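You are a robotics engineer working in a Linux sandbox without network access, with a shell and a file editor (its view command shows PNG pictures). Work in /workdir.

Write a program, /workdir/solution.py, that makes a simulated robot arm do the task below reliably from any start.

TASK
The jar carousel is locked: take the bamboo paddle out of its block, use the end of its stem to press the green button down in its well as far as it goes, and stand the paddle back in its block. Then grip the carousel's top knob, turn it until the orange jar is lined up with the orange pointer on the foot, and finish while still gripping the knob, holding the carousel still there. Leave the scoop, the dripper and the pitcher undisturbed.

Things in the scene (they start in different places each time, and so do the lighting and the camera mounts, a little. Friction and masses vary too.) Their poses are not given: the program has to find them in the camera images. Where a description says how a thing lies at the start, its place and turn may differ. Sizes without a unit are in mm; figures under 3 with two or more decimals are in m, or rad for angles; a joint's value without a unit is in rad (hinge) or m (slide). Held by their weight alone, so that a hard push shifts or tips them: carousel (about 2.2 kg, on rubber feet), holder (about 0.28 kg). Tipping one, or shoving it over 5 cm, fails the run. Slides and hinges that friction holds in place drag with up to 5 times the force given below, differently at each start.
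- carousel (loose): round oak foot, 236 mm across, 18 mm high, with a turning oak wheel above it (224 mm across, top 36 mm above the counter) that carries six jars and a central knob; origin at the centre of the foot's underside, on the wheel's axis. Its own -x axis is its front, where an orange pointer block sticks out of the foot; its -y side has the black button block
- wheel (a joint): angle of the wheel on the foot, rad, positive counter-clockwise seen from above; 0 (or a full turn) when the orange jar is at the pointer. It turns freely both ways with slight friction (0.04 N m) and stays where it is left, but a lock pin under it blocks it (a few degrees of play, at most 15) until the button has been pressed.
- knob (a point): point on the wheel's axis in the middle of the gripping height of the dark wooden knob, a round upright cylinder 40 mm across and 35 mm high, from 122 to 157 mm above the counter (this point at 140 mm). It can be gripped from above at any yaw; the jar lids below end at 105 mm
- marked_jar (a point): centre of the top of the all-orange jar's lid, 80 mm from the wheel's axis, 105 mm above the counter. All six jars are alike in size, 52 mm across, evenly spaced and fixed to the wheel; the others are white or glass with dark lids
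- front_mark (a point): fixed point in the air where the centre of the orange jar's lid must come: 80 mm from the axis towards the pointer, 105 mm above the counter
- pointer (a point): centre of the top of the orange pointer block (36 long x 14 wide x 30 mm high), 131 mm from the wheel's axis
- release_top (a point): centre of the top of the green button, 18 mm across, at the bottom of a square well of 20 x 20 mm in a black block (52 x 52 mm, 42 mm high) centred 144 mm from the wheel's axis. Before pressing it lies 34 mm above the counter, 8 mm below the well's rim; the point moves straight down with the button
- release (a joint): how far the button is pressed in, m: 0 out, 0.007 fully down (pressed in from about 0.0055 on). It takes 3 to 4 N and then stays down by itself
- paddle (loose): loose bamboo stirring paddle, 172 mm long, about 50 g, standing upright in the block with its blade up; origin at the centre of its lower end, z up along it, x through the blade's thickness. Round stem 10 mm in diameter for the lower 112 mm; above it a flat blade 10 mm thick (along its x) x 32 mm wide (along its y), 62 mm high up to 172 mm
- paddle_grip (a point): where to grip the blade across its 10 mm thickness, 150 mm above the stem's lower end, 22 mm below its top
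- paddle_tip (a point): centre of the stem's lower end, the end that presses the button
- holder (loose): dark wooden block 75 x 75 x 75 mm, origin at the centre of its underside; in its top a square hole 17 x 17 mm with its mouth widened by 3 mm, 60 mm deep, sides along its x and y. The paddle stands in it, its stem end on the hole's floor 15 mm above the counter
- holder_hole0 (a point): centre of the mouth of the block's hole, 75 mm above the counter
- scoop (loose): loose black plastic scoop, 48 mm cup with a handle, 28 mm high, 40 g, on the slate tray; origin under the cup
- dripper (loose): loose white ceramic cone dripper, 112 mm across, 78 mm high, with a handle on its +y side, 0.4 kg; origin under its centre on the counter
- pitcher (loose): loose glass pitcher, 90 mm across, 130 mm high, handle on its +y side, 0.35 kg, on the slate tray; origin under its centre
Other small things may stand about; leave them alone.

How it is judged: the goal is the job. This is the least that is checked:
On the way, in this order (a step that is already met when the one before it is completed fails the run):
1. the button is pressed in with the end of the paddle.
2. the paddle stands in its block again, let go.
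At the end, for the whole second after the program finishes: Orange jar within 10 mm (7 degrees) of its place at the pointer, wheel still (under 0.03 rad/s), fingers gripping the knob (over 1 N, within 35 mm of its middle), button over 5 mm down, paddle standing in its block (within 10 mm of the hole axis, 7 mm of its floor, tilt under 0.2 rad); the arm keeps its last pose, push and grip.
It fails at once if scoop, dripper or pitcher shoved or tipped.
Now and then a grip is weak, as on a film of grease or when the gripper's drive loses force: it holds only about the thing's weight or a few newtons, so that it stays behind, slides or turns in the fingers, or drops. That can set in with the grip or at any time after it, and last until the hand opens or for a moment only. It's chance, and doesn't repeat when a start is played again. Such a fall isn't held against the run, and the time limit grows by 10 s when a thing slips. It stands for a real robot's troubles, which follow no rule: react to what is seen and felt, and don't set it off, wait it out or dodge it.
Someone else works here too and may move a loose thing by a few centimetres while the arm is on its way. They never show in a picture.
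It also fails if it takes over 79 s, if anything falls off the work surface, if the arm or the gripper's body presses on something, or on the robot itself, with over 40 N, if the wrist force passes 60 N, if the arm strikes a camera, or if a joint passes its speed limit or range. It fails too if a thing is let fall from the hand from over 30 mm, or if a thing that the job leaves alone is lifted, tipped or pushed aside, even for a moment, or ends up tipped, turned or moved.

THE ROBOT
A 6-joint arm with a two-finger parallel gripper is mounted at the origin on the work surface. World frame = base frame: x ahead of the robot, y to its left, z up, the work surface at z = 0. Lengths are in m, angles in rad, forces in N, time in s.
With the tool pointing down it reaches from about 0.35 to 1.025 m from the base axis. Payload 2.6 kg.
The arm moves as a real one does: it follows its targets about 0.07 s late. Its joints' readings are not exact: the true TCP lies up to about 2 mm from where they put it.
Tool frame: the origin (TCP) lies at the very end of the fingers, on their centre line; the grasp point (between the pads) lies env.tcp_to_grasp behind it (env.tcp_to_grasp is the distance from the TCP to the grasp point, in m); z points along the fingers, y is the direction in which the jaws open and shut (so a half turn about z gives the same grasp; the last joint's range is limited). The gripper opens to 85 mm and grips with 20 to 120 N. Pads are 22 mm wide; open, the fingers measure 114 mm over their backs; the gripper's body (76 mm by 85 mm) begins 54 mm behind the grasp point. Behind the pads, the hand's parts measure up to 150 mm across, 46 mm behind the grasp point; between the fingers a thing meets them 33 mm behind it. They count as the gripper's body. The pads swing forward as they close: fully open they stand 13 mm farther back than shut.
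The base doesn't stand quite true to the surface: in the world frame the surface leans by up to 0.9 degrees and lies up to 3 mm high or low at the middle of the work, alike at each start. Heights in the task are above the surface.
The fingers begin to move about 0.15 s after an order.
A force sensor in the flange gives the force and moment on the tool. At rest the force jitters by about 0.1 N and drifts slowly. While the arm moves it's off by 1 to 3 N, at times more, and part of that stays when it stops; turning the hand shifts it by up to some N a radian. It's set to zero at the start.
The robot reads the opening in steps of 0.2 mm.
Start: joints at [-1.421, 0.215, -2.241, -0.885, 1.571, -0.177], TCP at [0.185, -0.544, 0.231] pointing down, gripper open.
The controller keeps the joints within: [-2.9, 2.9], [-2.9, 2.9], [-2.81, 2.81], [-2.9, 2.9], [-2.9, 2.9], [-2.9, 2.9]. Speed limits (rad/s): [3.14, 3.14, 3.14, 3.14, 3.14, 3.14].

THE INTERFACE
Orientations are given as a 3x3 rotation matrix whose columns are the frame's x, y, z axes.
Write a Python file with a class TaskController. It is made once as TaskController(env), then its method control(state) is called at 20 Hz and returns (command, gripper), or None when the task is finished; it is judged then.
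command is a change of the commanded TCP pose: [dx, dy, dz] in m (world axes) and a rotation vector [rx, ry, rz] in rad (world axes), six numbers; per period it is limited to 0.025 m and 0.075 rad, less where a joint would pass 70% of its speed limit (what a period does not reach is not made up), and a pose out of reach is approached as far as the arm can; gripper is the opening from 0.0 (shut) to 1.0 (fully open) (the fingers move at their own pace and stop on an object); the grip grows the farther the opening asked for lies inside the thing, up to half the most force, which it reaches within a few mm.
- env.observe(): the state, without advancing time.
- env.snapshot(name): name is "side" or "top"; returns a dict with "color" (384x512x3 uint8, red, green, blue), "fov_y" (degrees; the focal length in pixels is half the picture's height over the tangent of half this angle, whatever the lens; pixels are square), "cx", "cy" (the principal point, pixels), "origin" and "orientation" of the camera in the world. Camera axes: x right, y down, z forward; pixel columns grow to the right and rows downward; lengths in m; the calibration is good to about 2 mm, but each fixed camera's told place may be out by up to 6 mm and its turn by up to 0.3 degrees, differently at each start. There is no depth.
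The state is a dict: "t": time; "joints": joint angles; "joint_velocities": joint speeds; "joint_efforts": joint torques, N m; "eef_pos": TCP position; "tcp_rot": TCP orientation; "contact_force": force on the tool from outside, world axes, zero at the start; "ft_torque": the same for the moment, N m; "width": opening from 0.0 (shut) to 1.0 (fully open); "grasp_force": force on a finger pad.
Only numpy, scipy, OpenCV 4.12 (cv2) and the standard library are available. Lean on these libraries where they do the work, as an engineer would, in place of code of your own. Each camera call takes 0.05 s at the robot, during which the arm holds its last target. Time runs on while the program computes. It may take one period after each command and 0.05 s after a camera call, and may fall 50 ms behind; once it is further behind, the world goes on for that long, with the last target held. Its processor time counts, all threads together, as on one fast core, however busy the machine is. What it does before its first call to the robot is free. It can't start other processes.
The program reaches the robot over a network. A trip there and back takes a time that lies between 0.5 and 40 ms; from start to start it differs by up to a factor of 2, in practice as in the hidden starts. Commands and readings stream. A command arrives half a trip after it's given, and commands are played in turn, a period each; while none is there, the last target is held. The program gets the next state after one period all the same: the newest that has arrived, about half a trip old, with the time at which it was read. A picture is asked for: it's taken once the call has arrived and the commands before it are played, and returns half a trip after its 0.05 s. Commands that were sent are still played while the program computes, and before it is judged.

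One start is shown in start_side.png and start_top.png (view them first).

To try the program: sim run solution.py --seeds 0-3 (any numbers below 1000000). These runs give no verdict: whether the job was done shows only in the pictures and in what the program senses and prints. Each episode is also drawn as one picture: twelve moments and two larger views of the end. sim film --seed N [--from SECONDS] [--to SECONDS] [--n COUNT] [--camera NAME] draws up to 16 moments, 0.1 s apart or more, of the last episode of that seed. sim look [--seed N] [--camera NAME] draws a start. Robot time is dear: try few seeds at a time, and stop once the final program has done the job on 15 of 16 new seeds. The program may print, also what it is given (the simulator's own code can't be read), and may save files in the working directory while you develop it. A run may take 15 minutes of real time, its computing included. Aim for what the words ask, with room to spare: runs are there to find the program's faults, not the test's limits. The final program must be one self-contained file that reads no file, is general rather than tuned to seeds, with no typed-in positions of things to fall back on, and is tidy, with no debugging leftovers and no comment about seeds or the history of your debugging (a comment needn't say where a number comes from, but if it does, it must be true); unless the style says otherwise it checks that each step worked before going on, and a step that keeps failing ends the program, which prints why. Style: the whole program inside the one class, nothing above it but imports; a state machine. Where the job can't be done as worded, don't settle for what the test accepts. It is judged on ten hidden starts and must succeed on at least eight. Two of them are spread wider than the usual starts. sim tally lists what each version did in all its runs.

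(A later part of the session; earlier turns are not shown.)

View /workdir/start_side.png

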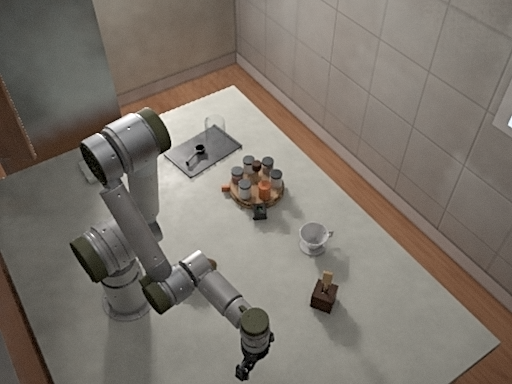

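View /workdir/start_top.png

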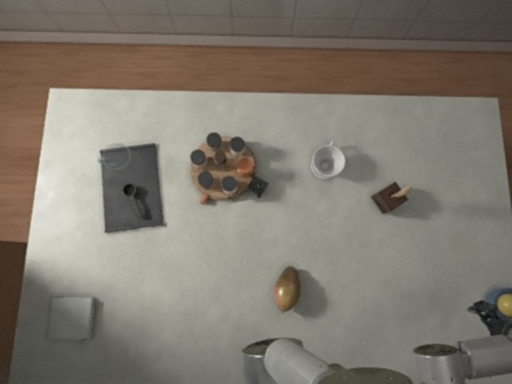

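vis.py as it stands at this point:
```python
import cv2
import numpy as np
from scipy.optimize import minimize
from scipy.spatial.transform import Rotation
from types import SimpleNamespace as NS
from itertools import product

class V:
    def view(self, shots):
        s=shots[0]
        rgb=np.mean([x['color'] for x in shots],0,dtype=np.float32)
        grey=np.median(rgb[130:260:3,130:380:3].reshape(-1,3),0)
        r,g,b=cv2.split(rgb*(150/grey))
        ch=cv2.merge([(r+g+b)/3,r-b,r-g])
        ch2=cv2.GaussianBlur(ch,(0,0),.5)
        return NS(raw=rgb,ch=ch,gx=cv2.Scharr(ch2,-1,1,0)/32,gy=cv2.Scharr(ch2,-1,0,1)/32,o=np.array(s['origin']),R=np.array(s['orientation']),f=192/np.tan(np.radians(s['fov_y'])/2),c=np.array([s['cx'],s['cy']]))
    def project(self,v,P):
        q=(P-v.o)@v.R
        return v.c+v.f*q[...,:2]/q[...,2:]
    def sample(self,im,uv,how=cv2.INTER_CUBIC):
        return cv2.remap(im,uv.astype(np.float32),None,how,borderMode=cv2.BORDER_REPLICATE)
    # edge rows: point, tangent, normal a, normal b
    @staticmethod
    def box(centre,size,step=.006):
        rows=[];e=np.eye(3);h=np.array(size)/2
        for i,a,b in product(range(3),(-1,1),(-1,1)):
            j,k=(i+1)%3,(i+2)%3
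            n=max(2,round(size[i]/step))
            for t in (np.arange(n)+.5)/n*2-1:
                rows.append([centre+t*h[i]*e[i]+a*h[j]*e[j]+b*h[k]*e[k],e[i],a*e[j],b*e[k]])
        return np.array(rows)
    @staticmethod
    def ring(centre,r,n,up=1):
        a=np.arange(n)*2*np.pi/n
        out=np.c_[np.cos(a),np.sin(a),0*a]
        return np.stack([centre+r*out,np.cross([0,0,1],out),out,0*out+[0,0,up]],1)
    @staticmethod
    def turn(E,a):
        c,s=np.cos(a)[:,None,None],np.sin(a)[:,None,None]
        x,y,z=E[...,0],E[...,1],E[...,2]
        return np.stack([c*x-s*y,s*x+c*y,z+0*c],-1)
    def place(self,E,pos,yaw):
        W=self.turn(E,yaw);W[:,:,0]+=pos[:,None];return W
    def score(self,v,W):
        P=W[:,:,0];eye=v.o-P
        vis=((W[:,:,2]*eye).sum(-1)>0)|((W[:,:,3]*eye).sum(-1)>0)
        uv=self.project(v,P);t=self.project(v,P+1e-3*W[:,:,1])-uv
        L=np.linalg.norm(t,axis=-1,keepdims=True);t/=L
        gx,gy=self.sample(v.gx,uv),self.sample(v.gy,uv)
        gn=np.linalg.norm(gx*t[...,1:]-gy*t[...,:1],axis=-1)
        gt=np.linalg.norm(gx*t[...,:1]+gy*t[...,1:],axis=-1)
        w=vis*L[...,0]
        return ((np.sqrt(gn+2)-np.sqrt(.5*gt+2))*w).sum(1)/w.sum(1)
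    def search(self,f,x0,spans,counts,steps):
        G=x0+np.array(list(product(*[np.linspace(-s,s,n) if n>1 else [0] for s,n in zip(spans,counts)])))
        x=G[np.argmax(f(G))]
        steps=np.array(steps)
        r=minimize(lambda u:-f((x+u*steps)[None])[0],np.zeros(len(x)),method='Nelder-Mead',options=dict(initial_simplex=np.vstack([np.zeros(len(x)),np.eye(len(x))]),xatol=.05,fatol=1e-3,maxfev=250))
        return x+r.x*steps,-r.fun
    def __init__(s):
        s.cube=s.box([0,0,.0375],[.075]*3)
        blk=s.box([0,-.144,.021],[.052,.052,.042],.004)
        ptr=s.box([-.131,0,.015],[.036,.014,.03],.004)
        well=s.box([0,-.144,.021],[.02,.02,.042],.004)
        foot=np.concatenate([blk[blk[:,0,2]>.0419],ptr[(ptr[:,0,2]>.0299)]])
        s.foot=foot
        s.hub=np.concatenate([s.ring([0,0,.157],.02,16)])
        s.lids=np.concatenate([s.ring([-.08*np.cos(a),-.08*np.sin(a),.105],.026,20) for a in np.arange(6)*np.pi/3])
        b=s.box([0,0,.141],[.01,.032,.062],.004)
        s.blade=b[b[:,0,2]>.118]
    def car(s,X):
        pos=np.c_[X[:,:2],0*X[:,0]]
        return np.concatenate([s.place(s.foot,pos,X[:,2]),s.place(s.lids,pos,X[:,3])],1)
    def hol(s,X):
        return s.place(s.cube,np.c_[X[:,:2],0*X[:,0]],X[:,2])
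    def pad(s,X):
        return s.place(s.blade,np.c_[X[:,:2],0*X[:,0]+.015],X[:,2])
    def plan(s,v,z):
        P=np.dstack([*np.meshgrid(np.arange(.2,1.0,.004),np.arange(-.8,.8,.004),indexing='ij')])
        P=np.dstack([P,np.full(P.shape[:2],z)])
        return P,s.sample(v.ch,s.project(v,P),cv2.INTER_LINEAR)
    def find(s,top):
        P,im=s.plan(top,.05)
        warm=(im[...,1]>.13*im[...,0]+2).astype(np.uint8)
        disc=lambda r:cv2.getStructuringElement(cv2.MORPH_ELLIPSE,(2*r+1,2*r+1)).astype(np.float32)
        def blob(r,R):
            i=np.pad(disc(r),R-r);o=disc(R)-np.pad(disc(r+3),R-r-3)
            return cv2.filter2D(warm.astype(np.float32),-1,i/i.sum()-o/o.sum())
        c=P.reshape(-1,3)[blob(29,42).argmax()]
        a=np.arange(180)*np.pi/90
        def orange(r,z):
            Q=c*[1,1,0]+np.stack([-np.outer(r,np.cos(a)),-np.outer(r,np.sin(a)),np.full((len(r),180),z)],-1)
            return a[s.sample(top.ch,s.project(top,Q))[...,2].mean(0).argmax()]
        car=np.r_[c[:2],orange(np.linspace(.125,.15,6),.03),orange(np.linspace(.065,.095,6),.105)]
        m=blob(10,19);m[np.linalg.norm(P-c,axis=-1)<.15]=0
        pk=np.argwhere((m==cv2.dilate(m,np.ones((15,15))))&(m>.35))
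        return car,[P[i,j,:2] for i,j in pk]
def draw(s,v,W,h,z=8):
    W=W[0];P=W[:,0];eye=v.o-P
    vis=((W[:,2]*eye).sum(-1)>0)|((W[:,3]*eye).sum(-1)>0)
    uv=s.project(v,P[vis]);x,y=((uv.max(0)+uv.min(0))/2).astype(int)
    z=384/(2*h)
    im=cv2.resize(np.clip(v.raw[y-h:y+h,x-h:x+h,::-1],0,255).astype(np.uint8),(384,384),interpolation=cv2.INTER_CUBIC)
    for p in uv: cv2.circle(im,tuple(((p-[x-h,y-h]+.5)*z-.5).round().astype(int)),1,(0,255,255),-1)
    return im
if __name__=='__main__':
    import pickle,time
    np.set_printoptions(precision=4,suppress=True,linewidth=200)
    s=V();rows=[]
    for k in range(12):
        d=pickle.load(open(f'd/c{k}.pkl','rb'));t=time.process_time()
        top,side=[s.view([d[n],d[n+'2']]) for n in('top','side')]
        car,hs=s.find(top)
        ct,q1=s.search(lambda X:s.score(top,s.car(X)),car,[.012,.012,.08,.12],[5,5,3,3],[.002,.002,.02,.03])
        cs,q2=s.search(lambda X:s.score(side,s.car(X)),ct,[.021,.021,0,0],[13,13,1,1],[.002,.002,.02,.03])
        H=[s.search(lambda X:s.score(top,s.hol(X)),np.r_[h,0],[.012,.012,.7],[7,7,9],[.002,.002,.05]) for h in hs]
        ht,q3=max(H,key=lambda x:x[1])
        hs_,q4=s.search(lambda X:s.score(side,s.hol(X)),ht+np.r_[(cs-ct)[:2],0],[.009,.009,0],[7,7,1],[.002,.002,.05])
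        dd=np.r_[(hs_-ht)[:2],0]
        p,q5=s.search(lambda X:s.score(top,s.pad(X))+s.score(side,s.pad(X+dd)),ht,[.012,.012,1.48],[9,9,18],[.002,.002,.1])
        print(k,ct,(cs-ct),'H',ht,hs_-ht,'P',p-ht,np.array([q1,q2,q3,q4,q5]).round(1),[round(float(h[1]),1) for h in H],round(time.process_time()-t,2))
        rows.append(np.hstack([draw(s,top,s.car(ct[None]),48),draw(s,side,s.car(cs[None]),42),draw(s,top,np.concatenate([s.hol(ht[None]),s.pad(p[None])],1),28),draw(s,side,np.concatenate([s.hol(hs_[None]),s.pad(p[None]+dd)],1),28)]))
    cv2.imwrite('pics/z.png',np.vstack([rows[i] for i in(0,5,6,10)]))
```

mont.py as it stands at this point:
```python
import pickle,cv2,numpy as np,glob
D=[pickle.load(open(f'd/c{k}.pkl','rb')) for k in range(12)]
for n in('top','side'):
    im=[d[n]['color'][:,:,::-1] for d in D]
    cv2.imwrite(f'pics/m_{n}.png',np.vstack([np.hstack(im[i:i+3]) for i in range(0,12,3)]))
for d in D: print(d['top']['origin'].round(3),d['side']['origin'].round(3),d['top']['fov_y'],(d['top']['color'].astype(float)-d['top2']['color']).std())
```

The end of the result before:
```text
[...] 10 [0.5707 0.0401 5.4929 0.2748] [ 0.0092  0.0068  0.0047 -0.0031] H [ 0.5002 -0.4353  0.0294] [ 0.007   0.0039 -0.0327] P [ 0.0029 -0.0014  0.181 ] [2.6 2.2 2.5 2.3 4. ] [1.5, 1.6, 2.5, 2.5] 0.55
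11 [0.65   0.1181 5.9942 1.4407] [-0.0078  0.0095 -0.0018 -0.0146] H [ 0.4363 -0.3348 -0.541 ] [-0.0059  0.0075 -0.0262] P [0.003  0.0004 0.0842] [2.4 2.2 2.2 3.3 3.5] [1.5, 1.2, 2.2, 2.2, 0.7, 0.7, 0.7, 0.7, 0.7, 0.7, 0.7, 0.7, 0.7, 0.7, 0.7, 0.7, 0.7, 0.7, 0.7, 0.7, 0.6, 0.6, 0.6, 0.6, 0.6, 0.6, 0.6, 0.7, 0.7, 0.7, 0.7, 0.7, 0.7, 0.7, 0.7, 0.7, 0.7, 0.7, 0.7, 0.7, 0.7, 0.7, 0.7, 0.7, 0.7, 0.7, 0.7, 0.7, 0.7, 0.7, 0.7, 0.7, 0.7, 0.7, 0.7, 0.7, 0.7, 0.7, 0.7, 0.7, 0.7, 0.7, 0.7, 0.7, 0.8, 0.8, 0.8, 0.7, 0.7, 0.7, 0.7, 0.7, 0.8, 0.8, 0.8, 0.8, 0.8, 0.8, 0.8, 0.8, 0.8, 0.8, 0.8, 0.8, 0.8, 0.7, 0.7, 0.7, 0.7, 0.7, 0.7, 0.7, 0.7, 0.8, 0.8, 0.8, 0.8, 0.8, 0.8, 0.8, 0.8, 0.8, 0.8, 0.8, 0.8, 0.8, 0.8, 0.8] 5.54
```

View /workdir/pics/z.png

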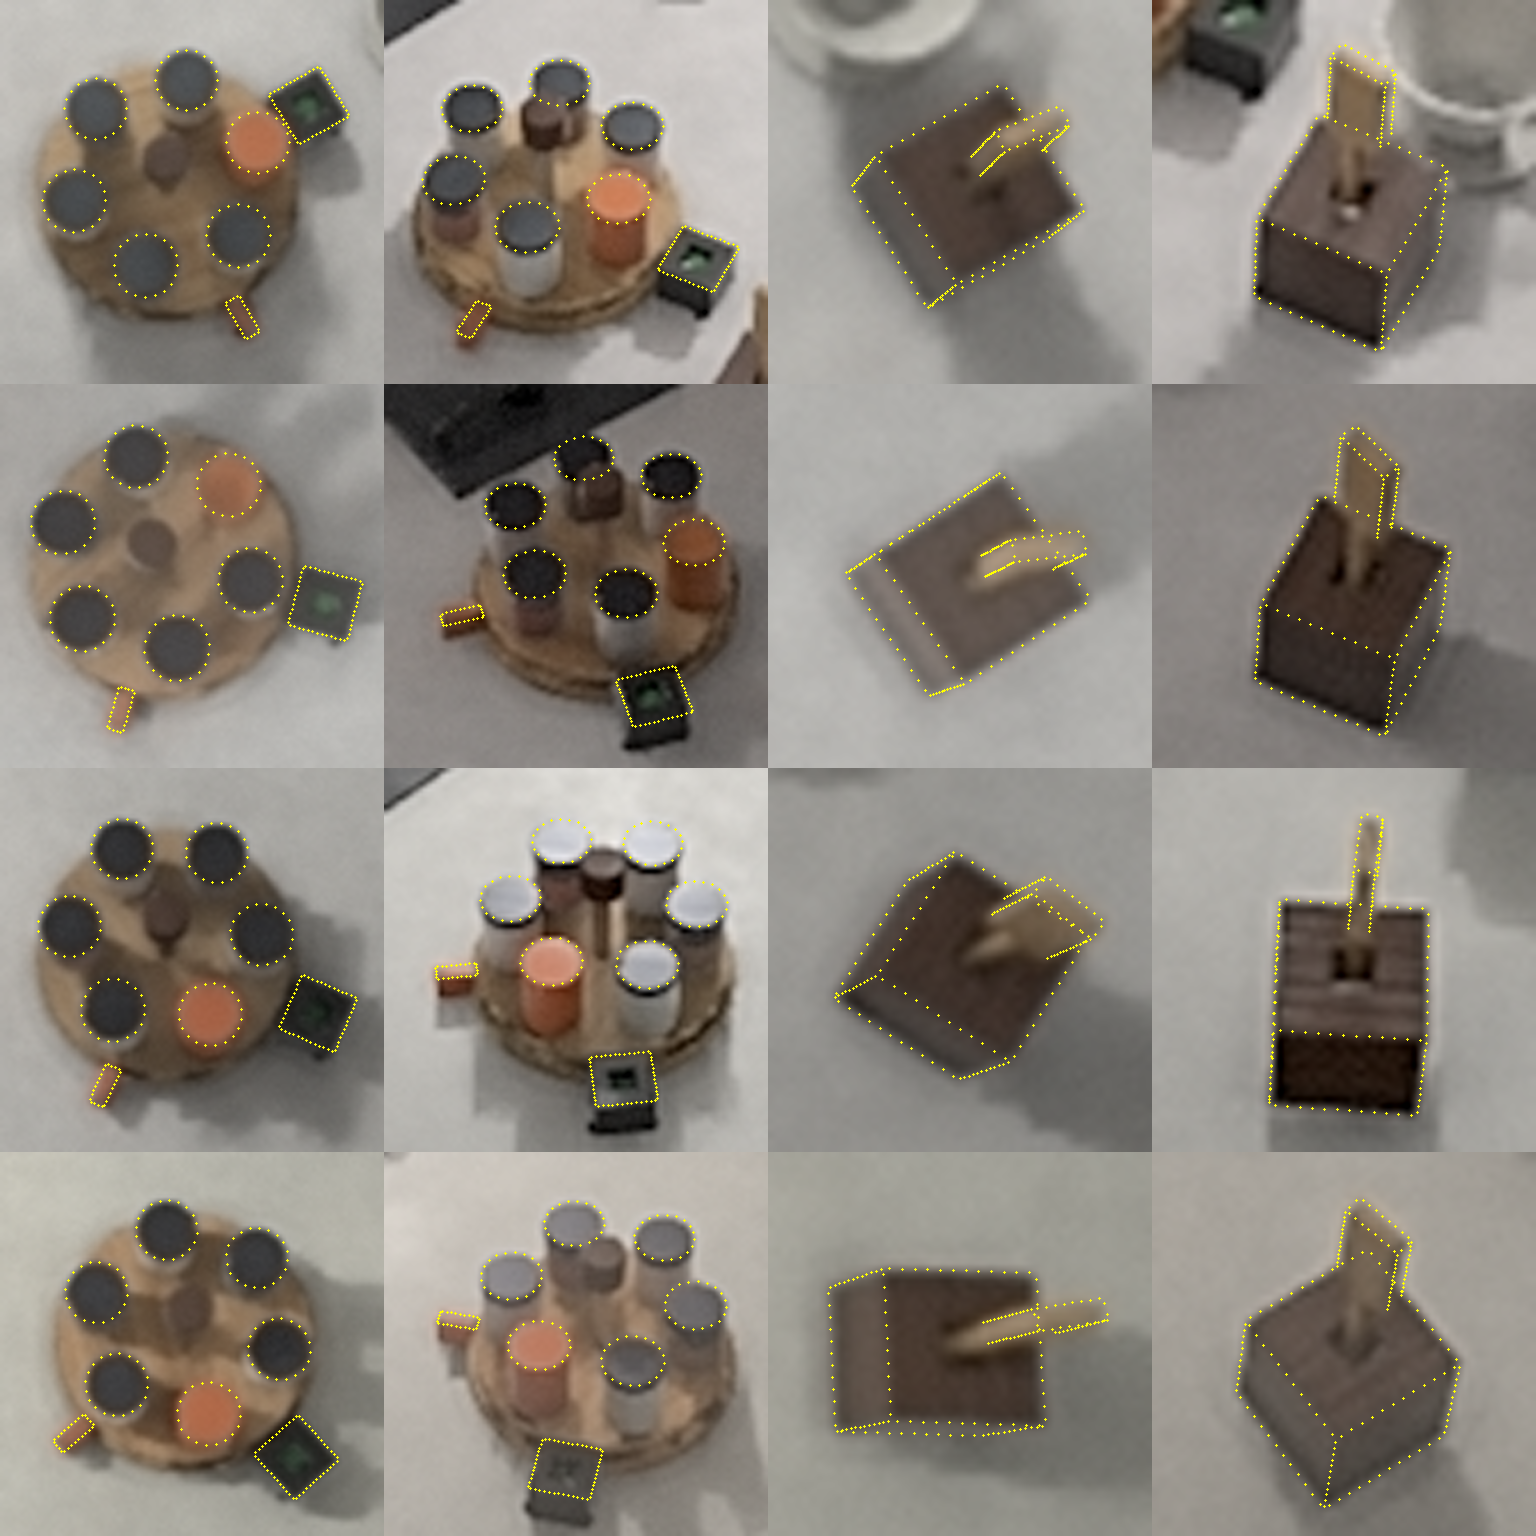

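```bash
cd /workdir; cat > solution.py <<'E'
from itertools import product
from types import SimpleNamespace

import cv2
import numpy as np
from scipy.optimize import approx_fprime, minimize
from scipy.spatial.transform import Rotation


class TaskController:
    DT = 0.05
    FULL_OPENING = 0.085
    CARRY = 0.130
    WELL = np.array([0.0, -0.144, 0.042])
    POINTER = np.array([-0.131, 0.0, 0.030])
    LID_RING = np.array([0.0, 0.0, 0.105])
    CAMERA = {"top": slice(0, 6), "side": slice(6, 12)}
    PLANE, CAROUSEL, HOLDER, TIP = slice(12, 15), slice(15, 18), slice(18, 21), slice(21, 24)
    TRIES = 4

    def __init__(self, env):
        self.env = env
        self.build_models()
        self.x = np.zeros(24)
        self.cov = np.diag(np.r_[([0.0025] * 3 + [0.0035] * 3) * 2, 0.003, 0.009, 0.009, [0.1] * 9] ** 2)
        self.obs = env.observe()
        self.pose = self.measured_pose()
        self.home = self.pose.copy()
        self.opening = self.FULL_OPENING
        self.visits = {}
        self.pressed = False
        self.state = "survey"
        self.activity = self.survey()

    def control(self, state):
        self.obs = state
        while self.state not in ("done", "failed"):
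            try:
                return next(self.activity)
            except StopIteration as stop:
                self.enter(stop.value)
        return None

    def enter(self, state):
        self.state = state
        if state not in ("done", "failed"):
            self.activity = getattr(self, state)()

    def retry(self, why, state):
        self.visits[why] = self.visits.get(why, 0) + 1
        if self.visits[why] >= self.TRIES:
            print(f"Giving up: {why}")
            return "failed"
        print(f"{self.obs['t']:.1f} s: {why}; going to {state}")
        return state

    def note(self, *a):
        pass

    # ---- states

    def survey(self):
        yield from self.hold(1)
        top, side = self.look("top"), self.look("side")
        if not self.find_carousel(top, side):
            return self.retry("carousel not found", "survey")
        if not self.find_holder(top, side):
            return self.retry("block not found", "survey")
        self.backdrop = side
        self.find_blade(top, side)
        return "take_paddle"

    def take_paddle(self):
        grip = self.on_counter(np.r_[self.blade[:2], 0.165])
        tcp = grip - [0, 0, self.env.tcp_to_grasp]
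        yaw = self.nearest(self.blade[2] + np.pi / 2, self.facing_yaw(grip) - np.pi / 4, np.pi)
        self.opening = 0.055
        yield from self.travel(tcp + [0, 0, 0.065], yaw)
        if self.track_holder(self.look("side")) != "same":
            yield from self.travel(self.home[:3], self.home[3])
            return self.retry("block has moved", "survey")
        if (yield from self.move(tcp, speed=0.08, limit=6.0)):
            return self.retry("bump", "failed")
        yield from self.hold(3)
        yield from self.close_on(0.010)
        self.note('gripped', self.width(), self.obs['grasp_force'])
        self.x[self.TIP] = [0, 0, 0.150 - self.env.tcp_to_grasp]
        self.forget(self.TIP, [0.010, 0.0007, 0.05])
        self.observe_tip_height(0.015, 0.003)
        self.lean = 0.0
        yield from self.move(self.pose[:3] + [0, 0, self.CARRY - 0.015], speed=0.15)
        return "measure_paddle"

    def measure_paddle(self):
        well = self.carousel_point(self.WELL)
        spot = self.viewing_spot(well)
        facing = self.facing_yaw(spot)
        for yaw in (facing - np.pi / 2, facing):
            yield from self.move(self.tcp_for_tip(spot, yaw), yaw)
            yield from self.hold(4)
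            if not self.track_tip(self.look("side")):
                return self.retry("no paddle", "failed")
        return "press"

    def press(self):
        well = self.carousel_point(self.WELL)
        yield from self.move(self.tcp_for_tip(well + [0, 0, self.CARRY - 0.042]))
        yield from self.hold(2)
        self.track_carousel(self.look("side"))
        rim = self.rim_point()
        yield from self.move(self.tcp_for_tip(rim + [0, 0, 0.012]), speed=0.15)
        touched = yield from self.push_down(0.025, 0.012, 2.5)
        self.note('rim', touched, self.tip() - rim)
        self.observe_tip_height(0.042, 0.0007)
        yield from self.move(self.pose[:3] + [0, 0, 0.006])
        well = self.carousel_point(self.WELL)
        yield from self.move(self.tcp_for_tip(well + [0, 0, 0.004]))
        touched = yield from self.push_down(0.032, 0.010, 20.0)
        self.note('press', touched, self.tip() - well)
        yield from self.move(self.tcp_for_tip(well + [0, 0, self.CARRY - 0.042]), speed=0.15)
        self.pressed = True
        return "return_paddle"

    def return_paddle(self):
        spot = self.viewing_spot(self.holder_point(0.075))
        yield from self.move(self.tcp_for_tip(spot))
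        yield from self.hold(4)
        self.forget(self.TIP, [0.010, 0.0007, 0.010])
        self.track_tip(self.look("side"))
        yield from self.move(self.tcp_for_tip(self.holder_point(self.CARRY)))
        yield from self.hold(2)
        self.track_holder(self.look("side"))
        yield from self.move(self.tcp_for_tip(self.holder_point(0.083)), speed=0.15)
        touched = yield from self.push_down(0.055, 0.03, 4.0)
        if not touched:
            touched = yield from self.push_down(0.025, 0.012, 3.0)
        self.note('insert', touched, self.tip() - self.holder_point(0.015))
        self.opening = 0.05
        yield from self.hold(12)
        yield from self.move(self.pose[:3] + [0, 0, 0.08])
        return "grip_knob"

    def grip_knob(self):
        self.opening = 0.07
        knob = self.carousel_point([0, 0, 0.140])
        turn = self.nearest(self.x[self.CAROUSEL][2] - self.wheel, 0, 2 * np.pi)
        yaw = np.arctan2(knob[1], knob[0]) - 0.2 - turn / 2
        yield from self.travel(knob + [0, 0, 0.05], yaw)
        self.track_carousel(self.look("side"))
        knob = self.carousel_point([0, 0, 0.140])
        yield from self.move(knob - [0, 0, self.env.tcp_to_grasp], speed=0.08, limit=8.0)
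        yield from self.hold(3)
        yield from self.close_on(0.040)
        return "turn"

    def turn(self):
        turn = self.nearest(self.x[self.CAROUSEL][2] - self.wheel, 0, 2 * np.pi)
        self.note('turn', turn, self.width(), self.obs['grasp_force'])
        yield from self.move(self.pose[:3], self.pose[3] + turn, turn_speed=0.8)
        yield from self.hold(6)
        self.wheel += turn
        self.track_carousel(self.look("side"))
        self.look("top")
        self.note('left', self.nearest(self.x[self.CAROUSEL][2] - self.wheel, 0, 2 * np.pi))
        return "done"

    # ---- motion

    @staticmethod
    def nearest(angle, to, period):
        return to + (angle - to + period / 2) % period - period / 2

    @staticmethod
    def hand_rotation(yaw, pitch):
        return Rotation.from_euler("ZYX", [yaw, pitch, np.pi])

    def measured_pose(self):
        yaw, pitch, _ = Rotation.from_matrix(self.obs["tcp_rot"]).as_euler("ZYX")
        return np.r_[self.obs["eef_pos"], yaw, pitch]

    def width(self):
        return self.obs["width"] * self.FULL_OPENING

    def force(self):
        return np.array(self.obs["contact_force"])

    def command(self, pose):
        turn = self.hand_rotation(*pose[3:]) * self.hand_rotation(*self.pose[3:]).inv()
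        step = np.r_[pose[:3] - self.pose[:3], turn.as_rotvec()]
        self.pose = np.array(pose)
        return step, self.opening / self.FULL_OPENING

    def hold(self, periods):
        forces = []
        for _ in range(periods):
            yield self.command(self.pose)
            forces.append(self.force())
        return np.mean(forces[-3:], axis=0)

    def move(self, position, yaw=None, pitch=0.0, speed=0.35, turn_speed=1.35, limit=None):
        start, rest = self.pose.copy(), self.force()
        span = np.r_[position, start[3] if yaw is None else yaw, pitch] - start
        distance, angle = np.linalg.norm(span[:3]), np.linalg.norm(span[3:])
        cruise = max(distance / speed, angle / turn_speed, self.DT)
        ramp = min(0.35, 0.1 + cruise)
        rate = np.convolve(np.ones(int(np.ceil(cruise / self.DT))), np.ones(round(ramp / self.DT)))
        for share in np.cumsum(rate) / rate.sum():
            yield self.command(start + share * span)
            if limit and np.linalg.norm(self.force() - rest) > limit:
                return True
        return False

    def travel(self, position, yaw):
        yield from self.move(position, yaw)
        yield from self.hold(3)

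    def push_down(self, depth, speed, limit):
        rest = yield from self.hold(6)
        for _ in range(int(depth / speed / self.DT)):
            yield self.command(self.pose - [0, 0, speed * self.DT, 0, 0])
            if (self.force() - rest)[2] > limit:
                return True
        return False

    def close_on(self, size):
        rest = yield from self.hold(3)
        self.opening = 0.0
        yield from self.hold(25)

    def tip(self, x=None):
        x = self.x if x is None else x
        return self.obs["eef_pos"] + self.obs["tcp_rot"] @ x[self.TIP]

    def tcp_for_tip(self, point, yaw=None, pitch=0.0):
        yaw = self.pose[3] if yaw is None else yaw
        return point - self.hand_rotation(yaw, pitch).apply(self.x[self.TIP])

    def facing_yaw(self, point):
        ray = point - self.backdrop.origin
        return np.arctan2(ray[1], ray[0]) - np.pi / 2

    def rim_point(self):
        yaw = self.facing_yaw(self.carousel_point(self.WELL)) - self.x[self.CAROUSEL][2]
        across = np.array([np.cos(yaw), np.sin(yaw), 0])
        return self.carousel_point(self.WELL + 0.019 * across / np.abs(across).max())

    def viewing_spot(self, near):
        offsets = np.array(list(product(np.arange(-0.16, 0.161, 0.02), repeat=2)))
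        spots = self.on_counter(np.c_[near[:2] + offsets, np.full(len(offsets), self.CARRY)])
        window = np.array(list(product([-0.025, 0, 0.025], [-0.025, 0, 0.025], np.arange(-0.04, 0.12, 0.02))))
        behind = self.sample(self.backdrop.colour, self.project(self.backdrop, spots[:, None] + window))
        clutter = np.abs(behind[..., 1]).max(1) + 0.1 * np.ptp(behind[..., 0], axis=1)
        cost = np.linalg.norm(offsets, axis=1) + 0.01 * np.maximum(clutter, 8)
        cost[np.linalg.norm(spots[:, :2] - self.x[self.CAROUSEL][:2], axis=1) < 0.15] = np.inf
        return spots[np.argmin(cost)]

    # ---- filter

    def on_counter(self, points, x=None):
        height, *slope = (self.x if x is None else x)[self.PLANE]
        world = np.array(points, float)
        world[..., 2] += height + (world[..., :2] - [0.55, 0.0]) @ slope
        world[..., :2] -= np.asarray(points)[..., 2:] * slope
        return world

    def placed(self, local, pose, x=None):
        return self.on_counter(Rotation.from_euler("z", pose[2]).apply(local) + [pose[0], pose[1], 0], x)

    def carousel_point(self, local):
        return self.placed(local, self.x[self.CAROUSEL])

    def holder_point(self, height):
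        return self.placed([0, 0, height], self.x[self.HOLDER])

    def forget(self, part, sigma):
        self.cov[part, :] = self.cov[:, part] = 0
        self.cov[part, part] = np.diag(np.square(sigma))

    def update(self, predict, measured, sigma):
        jacobian = np.atleast_2d(approx_fprime(self.x, predict, 1e-6))
        spread = jacobian @ self.cov @ jacobian.T + sigma ** 2 * np.eye(len(jacobian))
        gain = self.cov @ jacobian.T @ np.linalg.inv(spread)
        self.x = self.x + gain @ np.atleast_1d(measured - predict(self.x))
        self.cov = self.cov - gain @ spread @ gain.T

    def observe_thing(self, view, part, local, pose):
        pixels = self.project(view, self.placed(local, pose)).ravel()
        self.update(lambda x: self.project(view, self.placed(local, x[part], x), x).ravel(), pixels, 0.25)

    def observe_tip_height(self, height, sigma):
        self.update(lambda x: self.tip(x)[2] - self.on_counter(np.r_[self.tip(x)[:2], height], x)[2], 0.0, sigma)

    # ---- vision

    def look(self, name):
        shot = self.env.snapshot(name)
        rgb = shot["color"].astype(np.float32)
        counter = np.median(rgb[130:260:3, 130:380:3].reshape(-1, 3), axis=0)
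        r, g, b = cv2.split(rgb * (150 / counter))
        colour = cv2.merge([(r + g + b) / 3, r - b, r - g])
        smooth = cv2.GaussianBlur(colour, (0, 0), 0.5)
        return SimpleNamespace(
            name=name, colour=colour, origin=np.array(shot["origin"]), axes=np.array(shot["orientation"]),
            du=cv2.Scharr(smooth, -1, 1, 0) / 32, dv=cv2.Scharr(smooth, -1, 0, 1) / 32,
            focal=rgb.shape[0] / 2 / np.tan(np.radians(shot["fov_y"]) / 2), centre=np.array([shot["cx"], shot["cy"]]))

    def project(self, view, points, x=None):
        error = (self.x if x is None else x)[self.CAMERA[view.name]]
        seen = (points - view.origin - error[3:]) @ (view.axes @ cv2.Rodrigues(error[:3])[0])
        return view.centre + view.focal * seen[..., :2] / seen[..., 2:]

    @staticmethod
    def sample(image, pixels):
        return cv2.remap(image, pixels.astype(np.float32), None, cv2.INTER_CUBIC, borderMode=cv2.BORDER_REPLICATE)

    @staticmethod
    def box_edges(centre, size, step):
        axes, half, rows = np.eye(3), np.array(size) / 2, []
        for i, a, b in product(range(3), (-1, 1), (-1, 1)):
            first, second = a * axes[(i + 1) % 3], b * axes[(i + 2) % 3]
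            count = max(2, round(size[i] / step))
            for along in (2 * np.arange(count) + 1) / count - 1:
                rows.append([centre + half * (along * axes[i] + first + second), axes[i], first, second])
        return np.array(rows)

    @staticmethod
    def rim_edges(centre, radius, count, up):
        angle = np.arange(count) * 2 * np.pi / count
        out = np.c_[np.cos(angle), np.sin(angle), np.zeros(count)]
        return np.stack([centre + radius * out, np.cross([0, 0, 1], out), out, np.tile([0, 0, up], (count, 1))], 1)

    def build_models(self):
        self.cube_edges = self.box_edges([0, 0, 0.0375], [0.075] * 3, 0.008)
        blade = self.box_edges([0, 0, 0.156], [0.010, 0.032, 0.062], 0.004)
        self.blade_edges = blade[blade[:, 0, 2] > 0.133]
        block = self.box_edges([0, -0.144, 0.021], [0.052, 0.052, 0.042], 0.005)
        pointer = self.box_edges([-0.131, 0, 0.015], [0.036, 0.014, 0.030], 0.005)
        self.foot_edges = np.concatenate([block[block[:, 0, 2] > 0.0419], pointer[pointer[:, 0, 2] > 0.0299]])
        angle = np.arange(6) * np.pi / 3
        self.lids = np.c_[-0.08 * np.cos(angle), -0.08 * np.sin(angle), np.full(6, 0.105)]
        self.lid_edges = np.concatenate([self.rim_edges(lid, 0.026, 16, 1) for lid in self.lids])

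    def edge_score(self, view, edges, poses):
        cos, sin = np.cos(poses[:, 2, None, None]), np.sin(poses[:, 2, None, None])
        ex, ey, ez = edges.transpose(2, 0, 1)
        turned = np.stack([cos * ex - sin * ey, sin * ex + cos * ey, ez + 0 * cos], -1)
        turned[:, :, 0, :2] += poses[:, None, :2]
        points = self.on_counter(turned[:, :, 0])
        visible = (np.einsum("pnfi,pni->pnf", turned[:, :, 2:], view.origin - points) > 0).any(-1)
        pixels = self.project(view, points)
        tangent = self.project(view, points + 1e-3 * turned[:, :, 1]) - pixels
        length = np.linalg.norm(tangent, axis=-1, keepdims=True)
        tu, tv = np.split(tangent / length, 2, axis=-1)
        du, dv = self.sample(view.du, pixels), self.sample(view.dv, pixels)
        across = np.linalg.norm(du * tv - dv * tu, axis=-1)
        along = np.linalg.norm(du * tu + dv * tv, axis=-1)
        return np.average(np.sqrt(across + 2) - np.sqrt(along / 2 + 2), axis=1, weights=visible * length[..., 0])

    def carousel_score(self, view, poses):
        return (0.4 * self.edge_score(view, self.foot_edges, poses[:, :3])
                + 0.6 * self.edge_score(view, self.lid_edges, poses[:, [0, 1, 3]]))

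    @staticmethod
    def fit(score, guess, spans, steps):
        steps = np.array(steps)
        counts = np.round(np.array(spans) / steps).astype(int)
        grid = guess + steps * np.array(list(product(*[range(-n, n + 1) for n in counts])))
        best = grid[np.argmax(score(grid))]
        simplex = np.vstack([np.zeros(len(steps)), 0.5 * np.eye(len(steps))])
        result = minimize(lambda u: -score((best + u * steps)[None])[0], simplex[0], method="Nelder-Mead",
                          options={"initial_simplex": simplex, "xatol": 0.04, "fatol": 0.005, "maxfev": 150})
        return best + result.x * steps, -result.fun

    def wood_map(self, view, height):
        grid = np.stack(np.meshgrid(np.arange(0.2, 1.05, 0.004), np.arange(-0.8, 0.8, 0.004), height, indexing="ij"), -1)[:, :, 0]
        colour = self.sample(view.colour, self.project(view, self.on_counter(grid)))
        return grid[..., :2], (colour[..., 1] > 0.13 * colour[..., 0] + 2).astype(np.uint8)

    def find_carousel(self, top, side):
        grid, wood = self.wood_map(top, 0.05)
        radius = 0.004 * np.hypot(*np.mgrid[-42:43, -42:43])
        disc, ring = radius < 0.116, (radius > 0.128) & (radius < 0.168)
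        match = cv2.filter2D(wood.astype(np.float32), -1, disc / disc.sum() - ring / ring.sum())
        centre = grid.reshape(-1, 2)[match.argmax()]
        angles = np.linspace(-np.pi, np.pi, 180, endpoint=False)

        def orange_bearing(radii, height):
            xy = centre - radii[:, None, None] * np.c_[np.cos(angles), np.sin(angles)]
            points = self.on_counter(np.dstack([xy, np.full(xy.shape[:2], height)]))
            return angles[self.sample(top.colour, self.project(top, points))[..., 2].mean(0).argmax()]

        pose = np.r_[centre, orange_bearing(np.linspace(0.125, 0.15, 6), 0.03),
                     orange_bearing(np.linspace(0.065, 0.095, 6), 0.105)]
        steps = [0.004, 0.004, 0.05, 0.08]
        above, top_score = self.fit(lambda p: self.carousel_score(top, p), pose, [0.012, 0.012, 0.05, 0.08], steps)
        aside, side_score = self.fit(lambda p: self.carousel_score(side, p), above, [0.028, 0.028, 0, 0], steps)
        self.note('carousel', above, aside - above, top_score, side_score)
        if min(top_score, side_score) < 1.5:
            return False
        self.x[self.CAROUSEL], self.wheel, self.carousel_quality = above[:3], above[3], side_score
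        self.forget(self.CAROUSEL, [0.05, 0.05, 0.3])
        marks = np.array([self.WELL, self.POINTER, self.LID_RING])
        self.observe_thing(top, self.CAROUSEL, marks, above)
        self.observe_thing(side, self.CAROUSEL, marks, aside)
        return True

    def track_carousel(self, side):
        guess = np.r_[self.x[self.CAROUSEL], self.wheel]
        steps = [0.004, 0.004, 0.05, 0.08]
        pose, score = self.fit(lambda p: self.carousel_score(side, p), guess, [0.004, 0.004, 0, 0.24], steps)
        self.note('track carousel', pose - guess, score, self.carousel_quality)
        self.wheel = pose[3]

    def find_holder(self, top, side):
        grid, wood = self.wood_map(top, 0.05)
        wood[np.linalg.norm(grid - self.x[self.CAROUSEL][:2], axis=-1) < 0.135] = 0
        wood = cv2.morphologyEx(wood, cv2.MORPH_OPEN, np.ones((9, 9)))
        _, labels, stats, _ = cv2.connectedComponentsWithStats(wood)
        steps, fits = [0.004, 0.004, 0.15], []
        for label in np.flatnonzero((stats[:, cv2.CC_STAT_AREA] > 200) & (stats[:, cv2.CC_STAT_AREA] < 1500)):
            guess = np.r_[grid[labels == label].mean(0), 0]
            above, top_score = self.fit(lambda p: self.edge_score(top, self.cube_edges, p), guess, [0.012, 0.012, 0.75], steps)
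            aside, side_score = self.fit(lambda p: self.edge_score(side, self.cube_edges, p), above, [0.008, 0.008, 0], steps)
            fits.append((top_score + side_score, side_score, above, aside))
        self.note('holder', fits)
        if not fits or max(fit[0] for fit in fits) < 3.3:
            return False
        _, self.holder_quality, above, aside = max(fits, key=lambda fit: fit[0])
        self.x[self.HOLDER] = above
        self.forget(self.HOLDER, [0.05, 0.05, 0.3])
        self.observe_thing(top, self.HOLDER, [0, 0, 0.05], above)
        self.observe_thing(side, self.HOLDER, [0, 0, 0.05], aside)
        return True

    def track_holder(self, side):
        guess = self.x[self.HOLDER].copy()
        pose, score = self.fit(lambda p: self.edge_score(side, self.cube_edges, p), guess, [0.008, 0.008, 0], [0.004, 0.004, 0.15])
        self.note('track holder', pose - guess, score, self.holder_quality)
        if score > 0.7 * self.holder_quality:
            if np.linalg.norm((pose - guess)[:2]) < 0.004:
                self.observe_thing(side, self.HOLDER, [0, 0, 0.05], pose)
                return "same"
        return "moved"

    def find_blade(self, top, side):
        self.blade, score = self.fit(
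            lambda p: self.edge_score(top, self.blade_edges, p) + self.edge_score(side, self.blade_edges, p),
            self.x[self.HOLDER], [0.016, 0.016, 1.5], [0.004, 0.004, 0.25])
        self.note('blade', self.blade - self.x[self.HOLDER], score)

    def track_tip(self, side):
        tip = self.tip()
        yaw = self.facing_yaw(tip)
        right, up = np.array([np.cos(yaw), np.sin(yaw), 0]), np.array([0, 0, 1.0])

        def ridge(lines, heights):
            across = lines[:, :1] + lines[:, 1:] * heights
            points = tip + across[..., None] * right + heights[:, None] * up
            middle, left, other = [self.sample(side.colour, self.project(side, points + shift * right))[..., 1]
                                   for shift in (0, -0.014, 0.014)]
            return middle - (left + other) / 2

        line, strength = self.fit(lambda lines: ridge(lines, np.linspace(0.015, 0.085, 15)).mean(1),
                                  np.zeros(2), [0.03, 0.2], [0.003, 0.04])
        heights = np.arange(-0.06, 0.06, 0.0005)
        profile = ridge(line[None], heights)[0]
        end = heights[np.argmin(np.cumsum(profile - strength / 2))]
        ray = tip - side.origin
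        end += 0.005 * abs(ray[2]) / np.linalg.norm(ray[:2])
        seen = tip + (line[0] + line[1] * end) * right + end * up
        self.note('tip', line, end, strength)
        if strength < 10:
            return False
        self.update(lambda x: self.project(side, self.tip(x), x), self.project(side, seen), 0.25)
        return True
E
cat > wrap.txt <<'E'


import pickle, os, time
_Base = TaskController
class TaskController(_Base):
    def __init__(s, env):
        np.set_printoptions(precision=4, suppress=True, linewidth=200)
        s.L = dict(steps=[], shots=[], notes=[])
        class E:
            tcp_to_grasp = env.tcp_to_grasp
            observe = staticmethod(env.observe)
            @staticmethod
            def snapshot(n):
                r = env.snapshot(n)
                s.L['shots'].append(dict(name=n, shot=r, obs=s.obs, x=s.x.copy(), cov=s.cov.copy(), state=s.state, wheel=getattr(s,'wheel',None)))
                return r
        super().__init__(E)
        s.n = 0
    def note(s, *a):
        print(f"{s.obs['t']:.1f}", *[round(float(v), 4) if isinstance(v, (float, np.floating)) else v for v in a])
    def enter(s, st):
        print(f"{s.obs['t']:.1f} -> {st}")
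        super().enter(st)
    def dump(s):
        key = int(abs(s.L['shots'][0]['shot']['origin'][0]) * 1e6)
        pickle.dump(s.L, open(f'/workdir/log/{key}.pkl', 'wb'))
        return key
    def control(s, st):
        r = super().control(st)
        s.L['steps'].append(dict(obs=st, pose=s.pose.copy(), state=s.state, opening=s.opening))
        s.n += 1
        if s.n % 100 == 0: s.dump()
        if r is None:
            print('log', s.dump(), 'plane', s.x[12:15], 'cams', s.x[:12])
        return r
E
cat > go.sh <<'E'
cd /workdir; mkdir -p log; cat solution.py wrap.txt > dev.py; sim run dev.py --seeds $1
E
cat > off.py <<'E'
import pickle,numpy as np,time,sys
from solution import TaskController as T
np.set_printoptions(precision=4,suppress=True,linewidth=200)
for k in range(12):
    d=pickle.load(open(f'd/c{k}.pkl','rb'))
    class E:
        tcp_to_grasp=.0187
        observe=staticmethod(lambda:d['state']); snapshot=staticmethod(lambda n:d[n])
    c=T(E);c.note=print;t=time.process_time()
    c.control(d['state']);c.control(d['state']);print(k,c.state,time.process_time()-t,c.x[12:15])
E
OMP_NUM_THREADS=1 OPENBLAS_NUM_THREADS=1 python off.py
```

```text
carousel [0.5596 0.0747 0.4764 1.8426] [ 0.0031 -0.0172  0.0095  0.0058] 2.4265471905063216 2.848545270161554
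holder [(np.float64(1.398356979793303), np.float64(0.1082151852736575), array([ 0.2169, -0.7547, -0.0582]), array([ 0.2108, -0.7453, -0.1044])), (np.float64(2.045737817033248), np.float64(0.8142285311107088), array([ 0.2525, -0.0437, -0.4161]), array([ 0.2569, -0.0355, -0.4106])), (np.float64(4.955404668988891), np.float64(2.7510235374604557), array([ 0.5849, -0.209 ,  0.4834]), array([ 0.5858, -0.208 ,  0.4625]))]
blade [ 0.0012 -0.0011 -0.1613] 4.277284777044581
0 take_paddle 0.611280255 [-0.0007  0.003  -0.0043]
carousel [ 0.6166  0.0582 -0.1516  1.7369] [ 0.0056  0.0071  0.0019 -0.0156] 2.6151839965104084 2.7149367232607933
holder [(np.float64(1.3509058010430417), np.float64(0.10004011669764695), array([ 0.2195, -0.7627, -0.0432]), array([ 0.2253, -0.7683, -0.1512])), (np.float64(1.9797684805127176), np.float64(0.7634604148730472), array([ 0.2772, -0.0477, -0.5649]), array([ 0.2701, -0.0545, -0.5537])), (np.float64(5.373993090242047), np.float64(3.1297585448925718), array([ 0.6438, -0.2746, -0.2152]), array([ 0.6437, -0.274 , -0.2078]))]
blade [ 0.001  -0.0003  0.0012] 2.8577395024225196
1 take_paddle 0.4524234720000002 [ 0.0005  0.0011 -0.0017]
carousel [0.5696 0.1264 0.1202 1.096 ] [-0.0001 -0.0043 -0.0026 -0.0174] 2.646443760904479 2.644174816039506
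holder [(np.float64(1.3812358254421215), np.float64(0.20937214421774847), array([ 0.221 , -0.7657, -0.8558]), array([ 0.2151, -0.7608, -0.6475])), (np.float64(2.4263961028830434), np.float64(1.2574810135400616), array([ 0.2711, -0.0534, -0.5725]), array([ 0.2634, -0.0577, -0.1137])), (np.float64(5.1780024205806106), np.float64(2.839384486101015), array([ 0.6291, -0.3539,  0.3306]), array([ 0.6287, -0.352 ,  0.3222]))]
blade [ 0.0007 -0.0006 -0.0684] 4.3140950543447705
2 take_paddle 0.5226663970000001 [-0.     -0.0001 -0.0025]
carousel [0.5499 0.1502 0.1699 2.4369] [-0.0126 -0.0028 -0.0046 -0.0031] 2.52939957174257 2.758985614238033
holder [(np.float64(1.3311978498400951), np.float64(0.13747274109913946), array([ 0.2185, -0.7554,  0.6676]), array([ 0.2112, -0.7443,  0.5065])), (np.float64(2.0095686027109227), np.float64(0.7874170183495418), array([ 0.28  , -0.0558, -0.5865]), array([ 0.2823, -0.0577, -0.635 ])), (np.float64(6.263795081375299), np.float64(3.750376540882203), array([ 0.6243, -0.257 , -0.0771]), array([ 0.6249, -0.2565, -0.0856]))]
blade [ 0.0033 -0.0009  0.3053] 4.048582673123124
3 take_paddle 0.578053975 [-0.0003 -0.0013 -0.0004]
carousel [ 0.5629  0.1248 -0.2514  1.6546] [-0.0049 -0.0028  0.0087 -0.0114] 2.338840520833023 2.3817060798478553
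holder [(np.float64(1.271115542291573), np.float64(0.08883649981538061), array([ 0.2147, -0.749 ,  0.5734]), array([ 0.203 , -0.7432,  0.6712])), (np.float64(1.8570225202378814), np.float64(0.61168407341701), array([ 0.2651, -0.0452, -0.5854]), array([ 0.2584, -0.0341, -0.6655])), (np.float64(5.308209151741057), np.float64(2.5415745819628257), array([ 0.5324, -0.2942,  0.6444]), array([ 0.5333, -0.2982,  0.6463]))]
blade [ 0.0023  0.0011 -0.0792] 4.7384746081585245
4 take_paddle 0.401082143 [-0.0006  0.001   0.0058]
carousel [ 0.5028  0.1549 -0.2524  2.3316] [ 0.01    0.0038  0.0143 -0.0067] 2.443403387403449 2.9325471207341445
holder [(np.float64(1.309015994986268), np.float64(0.18707712761892648), array([ 0.2319, -0.7587, -0.2473]), array([ 0.2242, -0.7465, -0.3963])), (np.float64(6.510953693028898), np.float64(3.575993129238458), array([ 0.536 , -0.2472,  0.5882]), array([ 0.5346, -0.2455,  0.5666]))]
blade [-0.0005 -0.0004 -0.4655] 4.151085347602635
5 take_paddle 0.35487714299999995 [ 0.001   0.0024 -0.0036]
carousel [ 0.6347  0.0655 -0.5258  0.3688] [ 0.0035  0.0076  0.0065 -0.0007] 2.495064786311178 2.8454399420726864
holder [(np.float64(1.385411588851776), np.float64(0.1006103298348085), array([ 0.2312, -0.7547, -0.0991]), array([ 0.2297, -0.7451, -0.0575])), (np.float64(2.2683865487404082), np.float64(0.7822854736401168), array([ 0.2775, -0.0528, -0.7363]), array([ 0.2737, -0.0589, -0.7218])), (np.float64(6.830096702914258), np.float64(4.333873203765292), array([ 0.5021, -0.353 , -0.705 ]), array([ 0.5003, -0.3558, -0.7049]))]
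blade [ 0.0036  0.0001 -0.0913] 3.8709343293595992
6 take_paddle 0.47469436600000003 [0.0001 0.0029 0.0041]
carousel [0.6331 0.1514 0.0268 1.3683] [-0.0055  0.0038  0.003  -0.0009] 2.6613971700654284 2.622483547591571
holder [(np.float64(1.3152577179884508), np.float64(0.10783411403275729), array([ 0.2237, -0.7576,  0.6251]), array([ 0.2221, -0.7625,  0.57  ])), (np.float64(2.1979369190416875), np.float64(0.83516410469356), array([ 0.282 , -0.0578, -0.6075]), array([ 0.2737, -0.0657, -0.5939])), (np.float64(6.6014259645227185), np.float64(3.729863319959884), array([ 0.4489, -0.2503,  0.0575]), array([ 0.4491, -0.2485,  0.0226]))]
blade [ 0.0008 -0.0002 -0.2209] 4.342187838826257
7 take_paddle 0.4782036759999997 [ 0.0003 -0.0008 -0.0033]
carousel [0.5785 0.1682 0.3732 2.3167] [-0.005  -0.0092  0.0095 -0.0013] 2.7518819767369056 2.7767873303048827
holder [(np.float64(3.389558611681972), np.float64(2.293313005694192), array([ 0.2685, -0.0603, -0.4273]), array([ 0.2496, -0.0658,  0.0571])), (np.float64(6.047087472668567), np.float64(3.4143865458889016), array([ 0.542 , -0.3484, -0.3592]), array([ 0.5422, -0.3454, -0.3858]))]
blade [ 0.0002 -0.0026 -0.0136] 3.473761834674264
8 take_paddle 0.42485279899999995 [-0.0002  0.0019 -0.0065]
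carousel [0.6053 0.0787 0.0064 1.5569] [-0.0142  0.0079  0.0009 -0.0068] 2.6818041106842694 2.4193724359016473
holder [(np.float64(1.3605986763463613), np.float64(0.10835311004834484), array([ 0.2171, -0.7525, -0.044 ]), array([ 0.2102, -0.7581,  0.0138])), (np.float64(2.288135927132533), np.float64(0.776454238109234), array([ 0.2835, -0.0506, -0.6315]), array([ 0.2765, -0.0651, -0.6176])), (np.float64(5.92548921107673), np.float64(3.3339495384991964), array([ 0.4919, -0.2094, -0.248 ]), array([ 0.4906, -0.2098, -0.2375]))]
blade [ 0.0118  0.0015 -0.0211] 3.3950313714298908
9 take_paddle 0.5228313810000005 [0.0001 0.0011 0.0017]
carousel [ 0.5706  0.04   -0.7923  0.2756] [ 0.009   0.0068  0.0052 -0.0045] 2.6222009222216123 2.193318411656248
holder [(np.float64(1.31596505807689), np.float64(0.08931438426884121), array([ 0.2205, -0.7545,  0.658 ]), array([ 0.2144, -0.7581,  0.6304])), (np.float64(1.9307740492926104), np.float64(0.6768985932145487), array([ 0.268 , -0.0494, -0.6304]), array([ 0.2751, -0.0519, -0.8549])), (np.float64(4.732580826300055), np.float64(2.3078633447036836), array([ 0.5031, -0.4332,  0.0248]), array([ 0.5012, -0.4353,  0.0006]))]
blade [ 0.0039 -0.0002  0.2728] 4.096835153001009
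10 take_paddle 0.4597674189999994 [0.0003 0.0009 0.0026]
carousel [ 0.65    0.1182 -0.2872  1.4383] [-0.0079  0.0095 -0.0035 -0.0092] 2.381237628619603 2.1407383809050518
holder [(np.float64(1.6236757869233203), np.float64(0.12991949177304676), array([ 0.2173, -0.748 ,  0.7876]), array([ 0.2264, -0.7465,  0.8514])), (np.float64(1.8841312229284584), np.float64(0.6443390803488076), array([ 0.2818, -0.0524, -0.5121]), array([ 0.2879, -0.0484, -0.4213])), (np.float64(5.465119694399214), np.float64(3.284744002468752), array([ 0.4334, -0.3312, -0.5361]), array([ 0.4353, -0.333 , -0.5702]))]
blade [0.0028 0.0005 0.0814] 3.448397075731422
11 take_paddle 0.38719706799999987 [0.0001 0.0003 0.0019]
```

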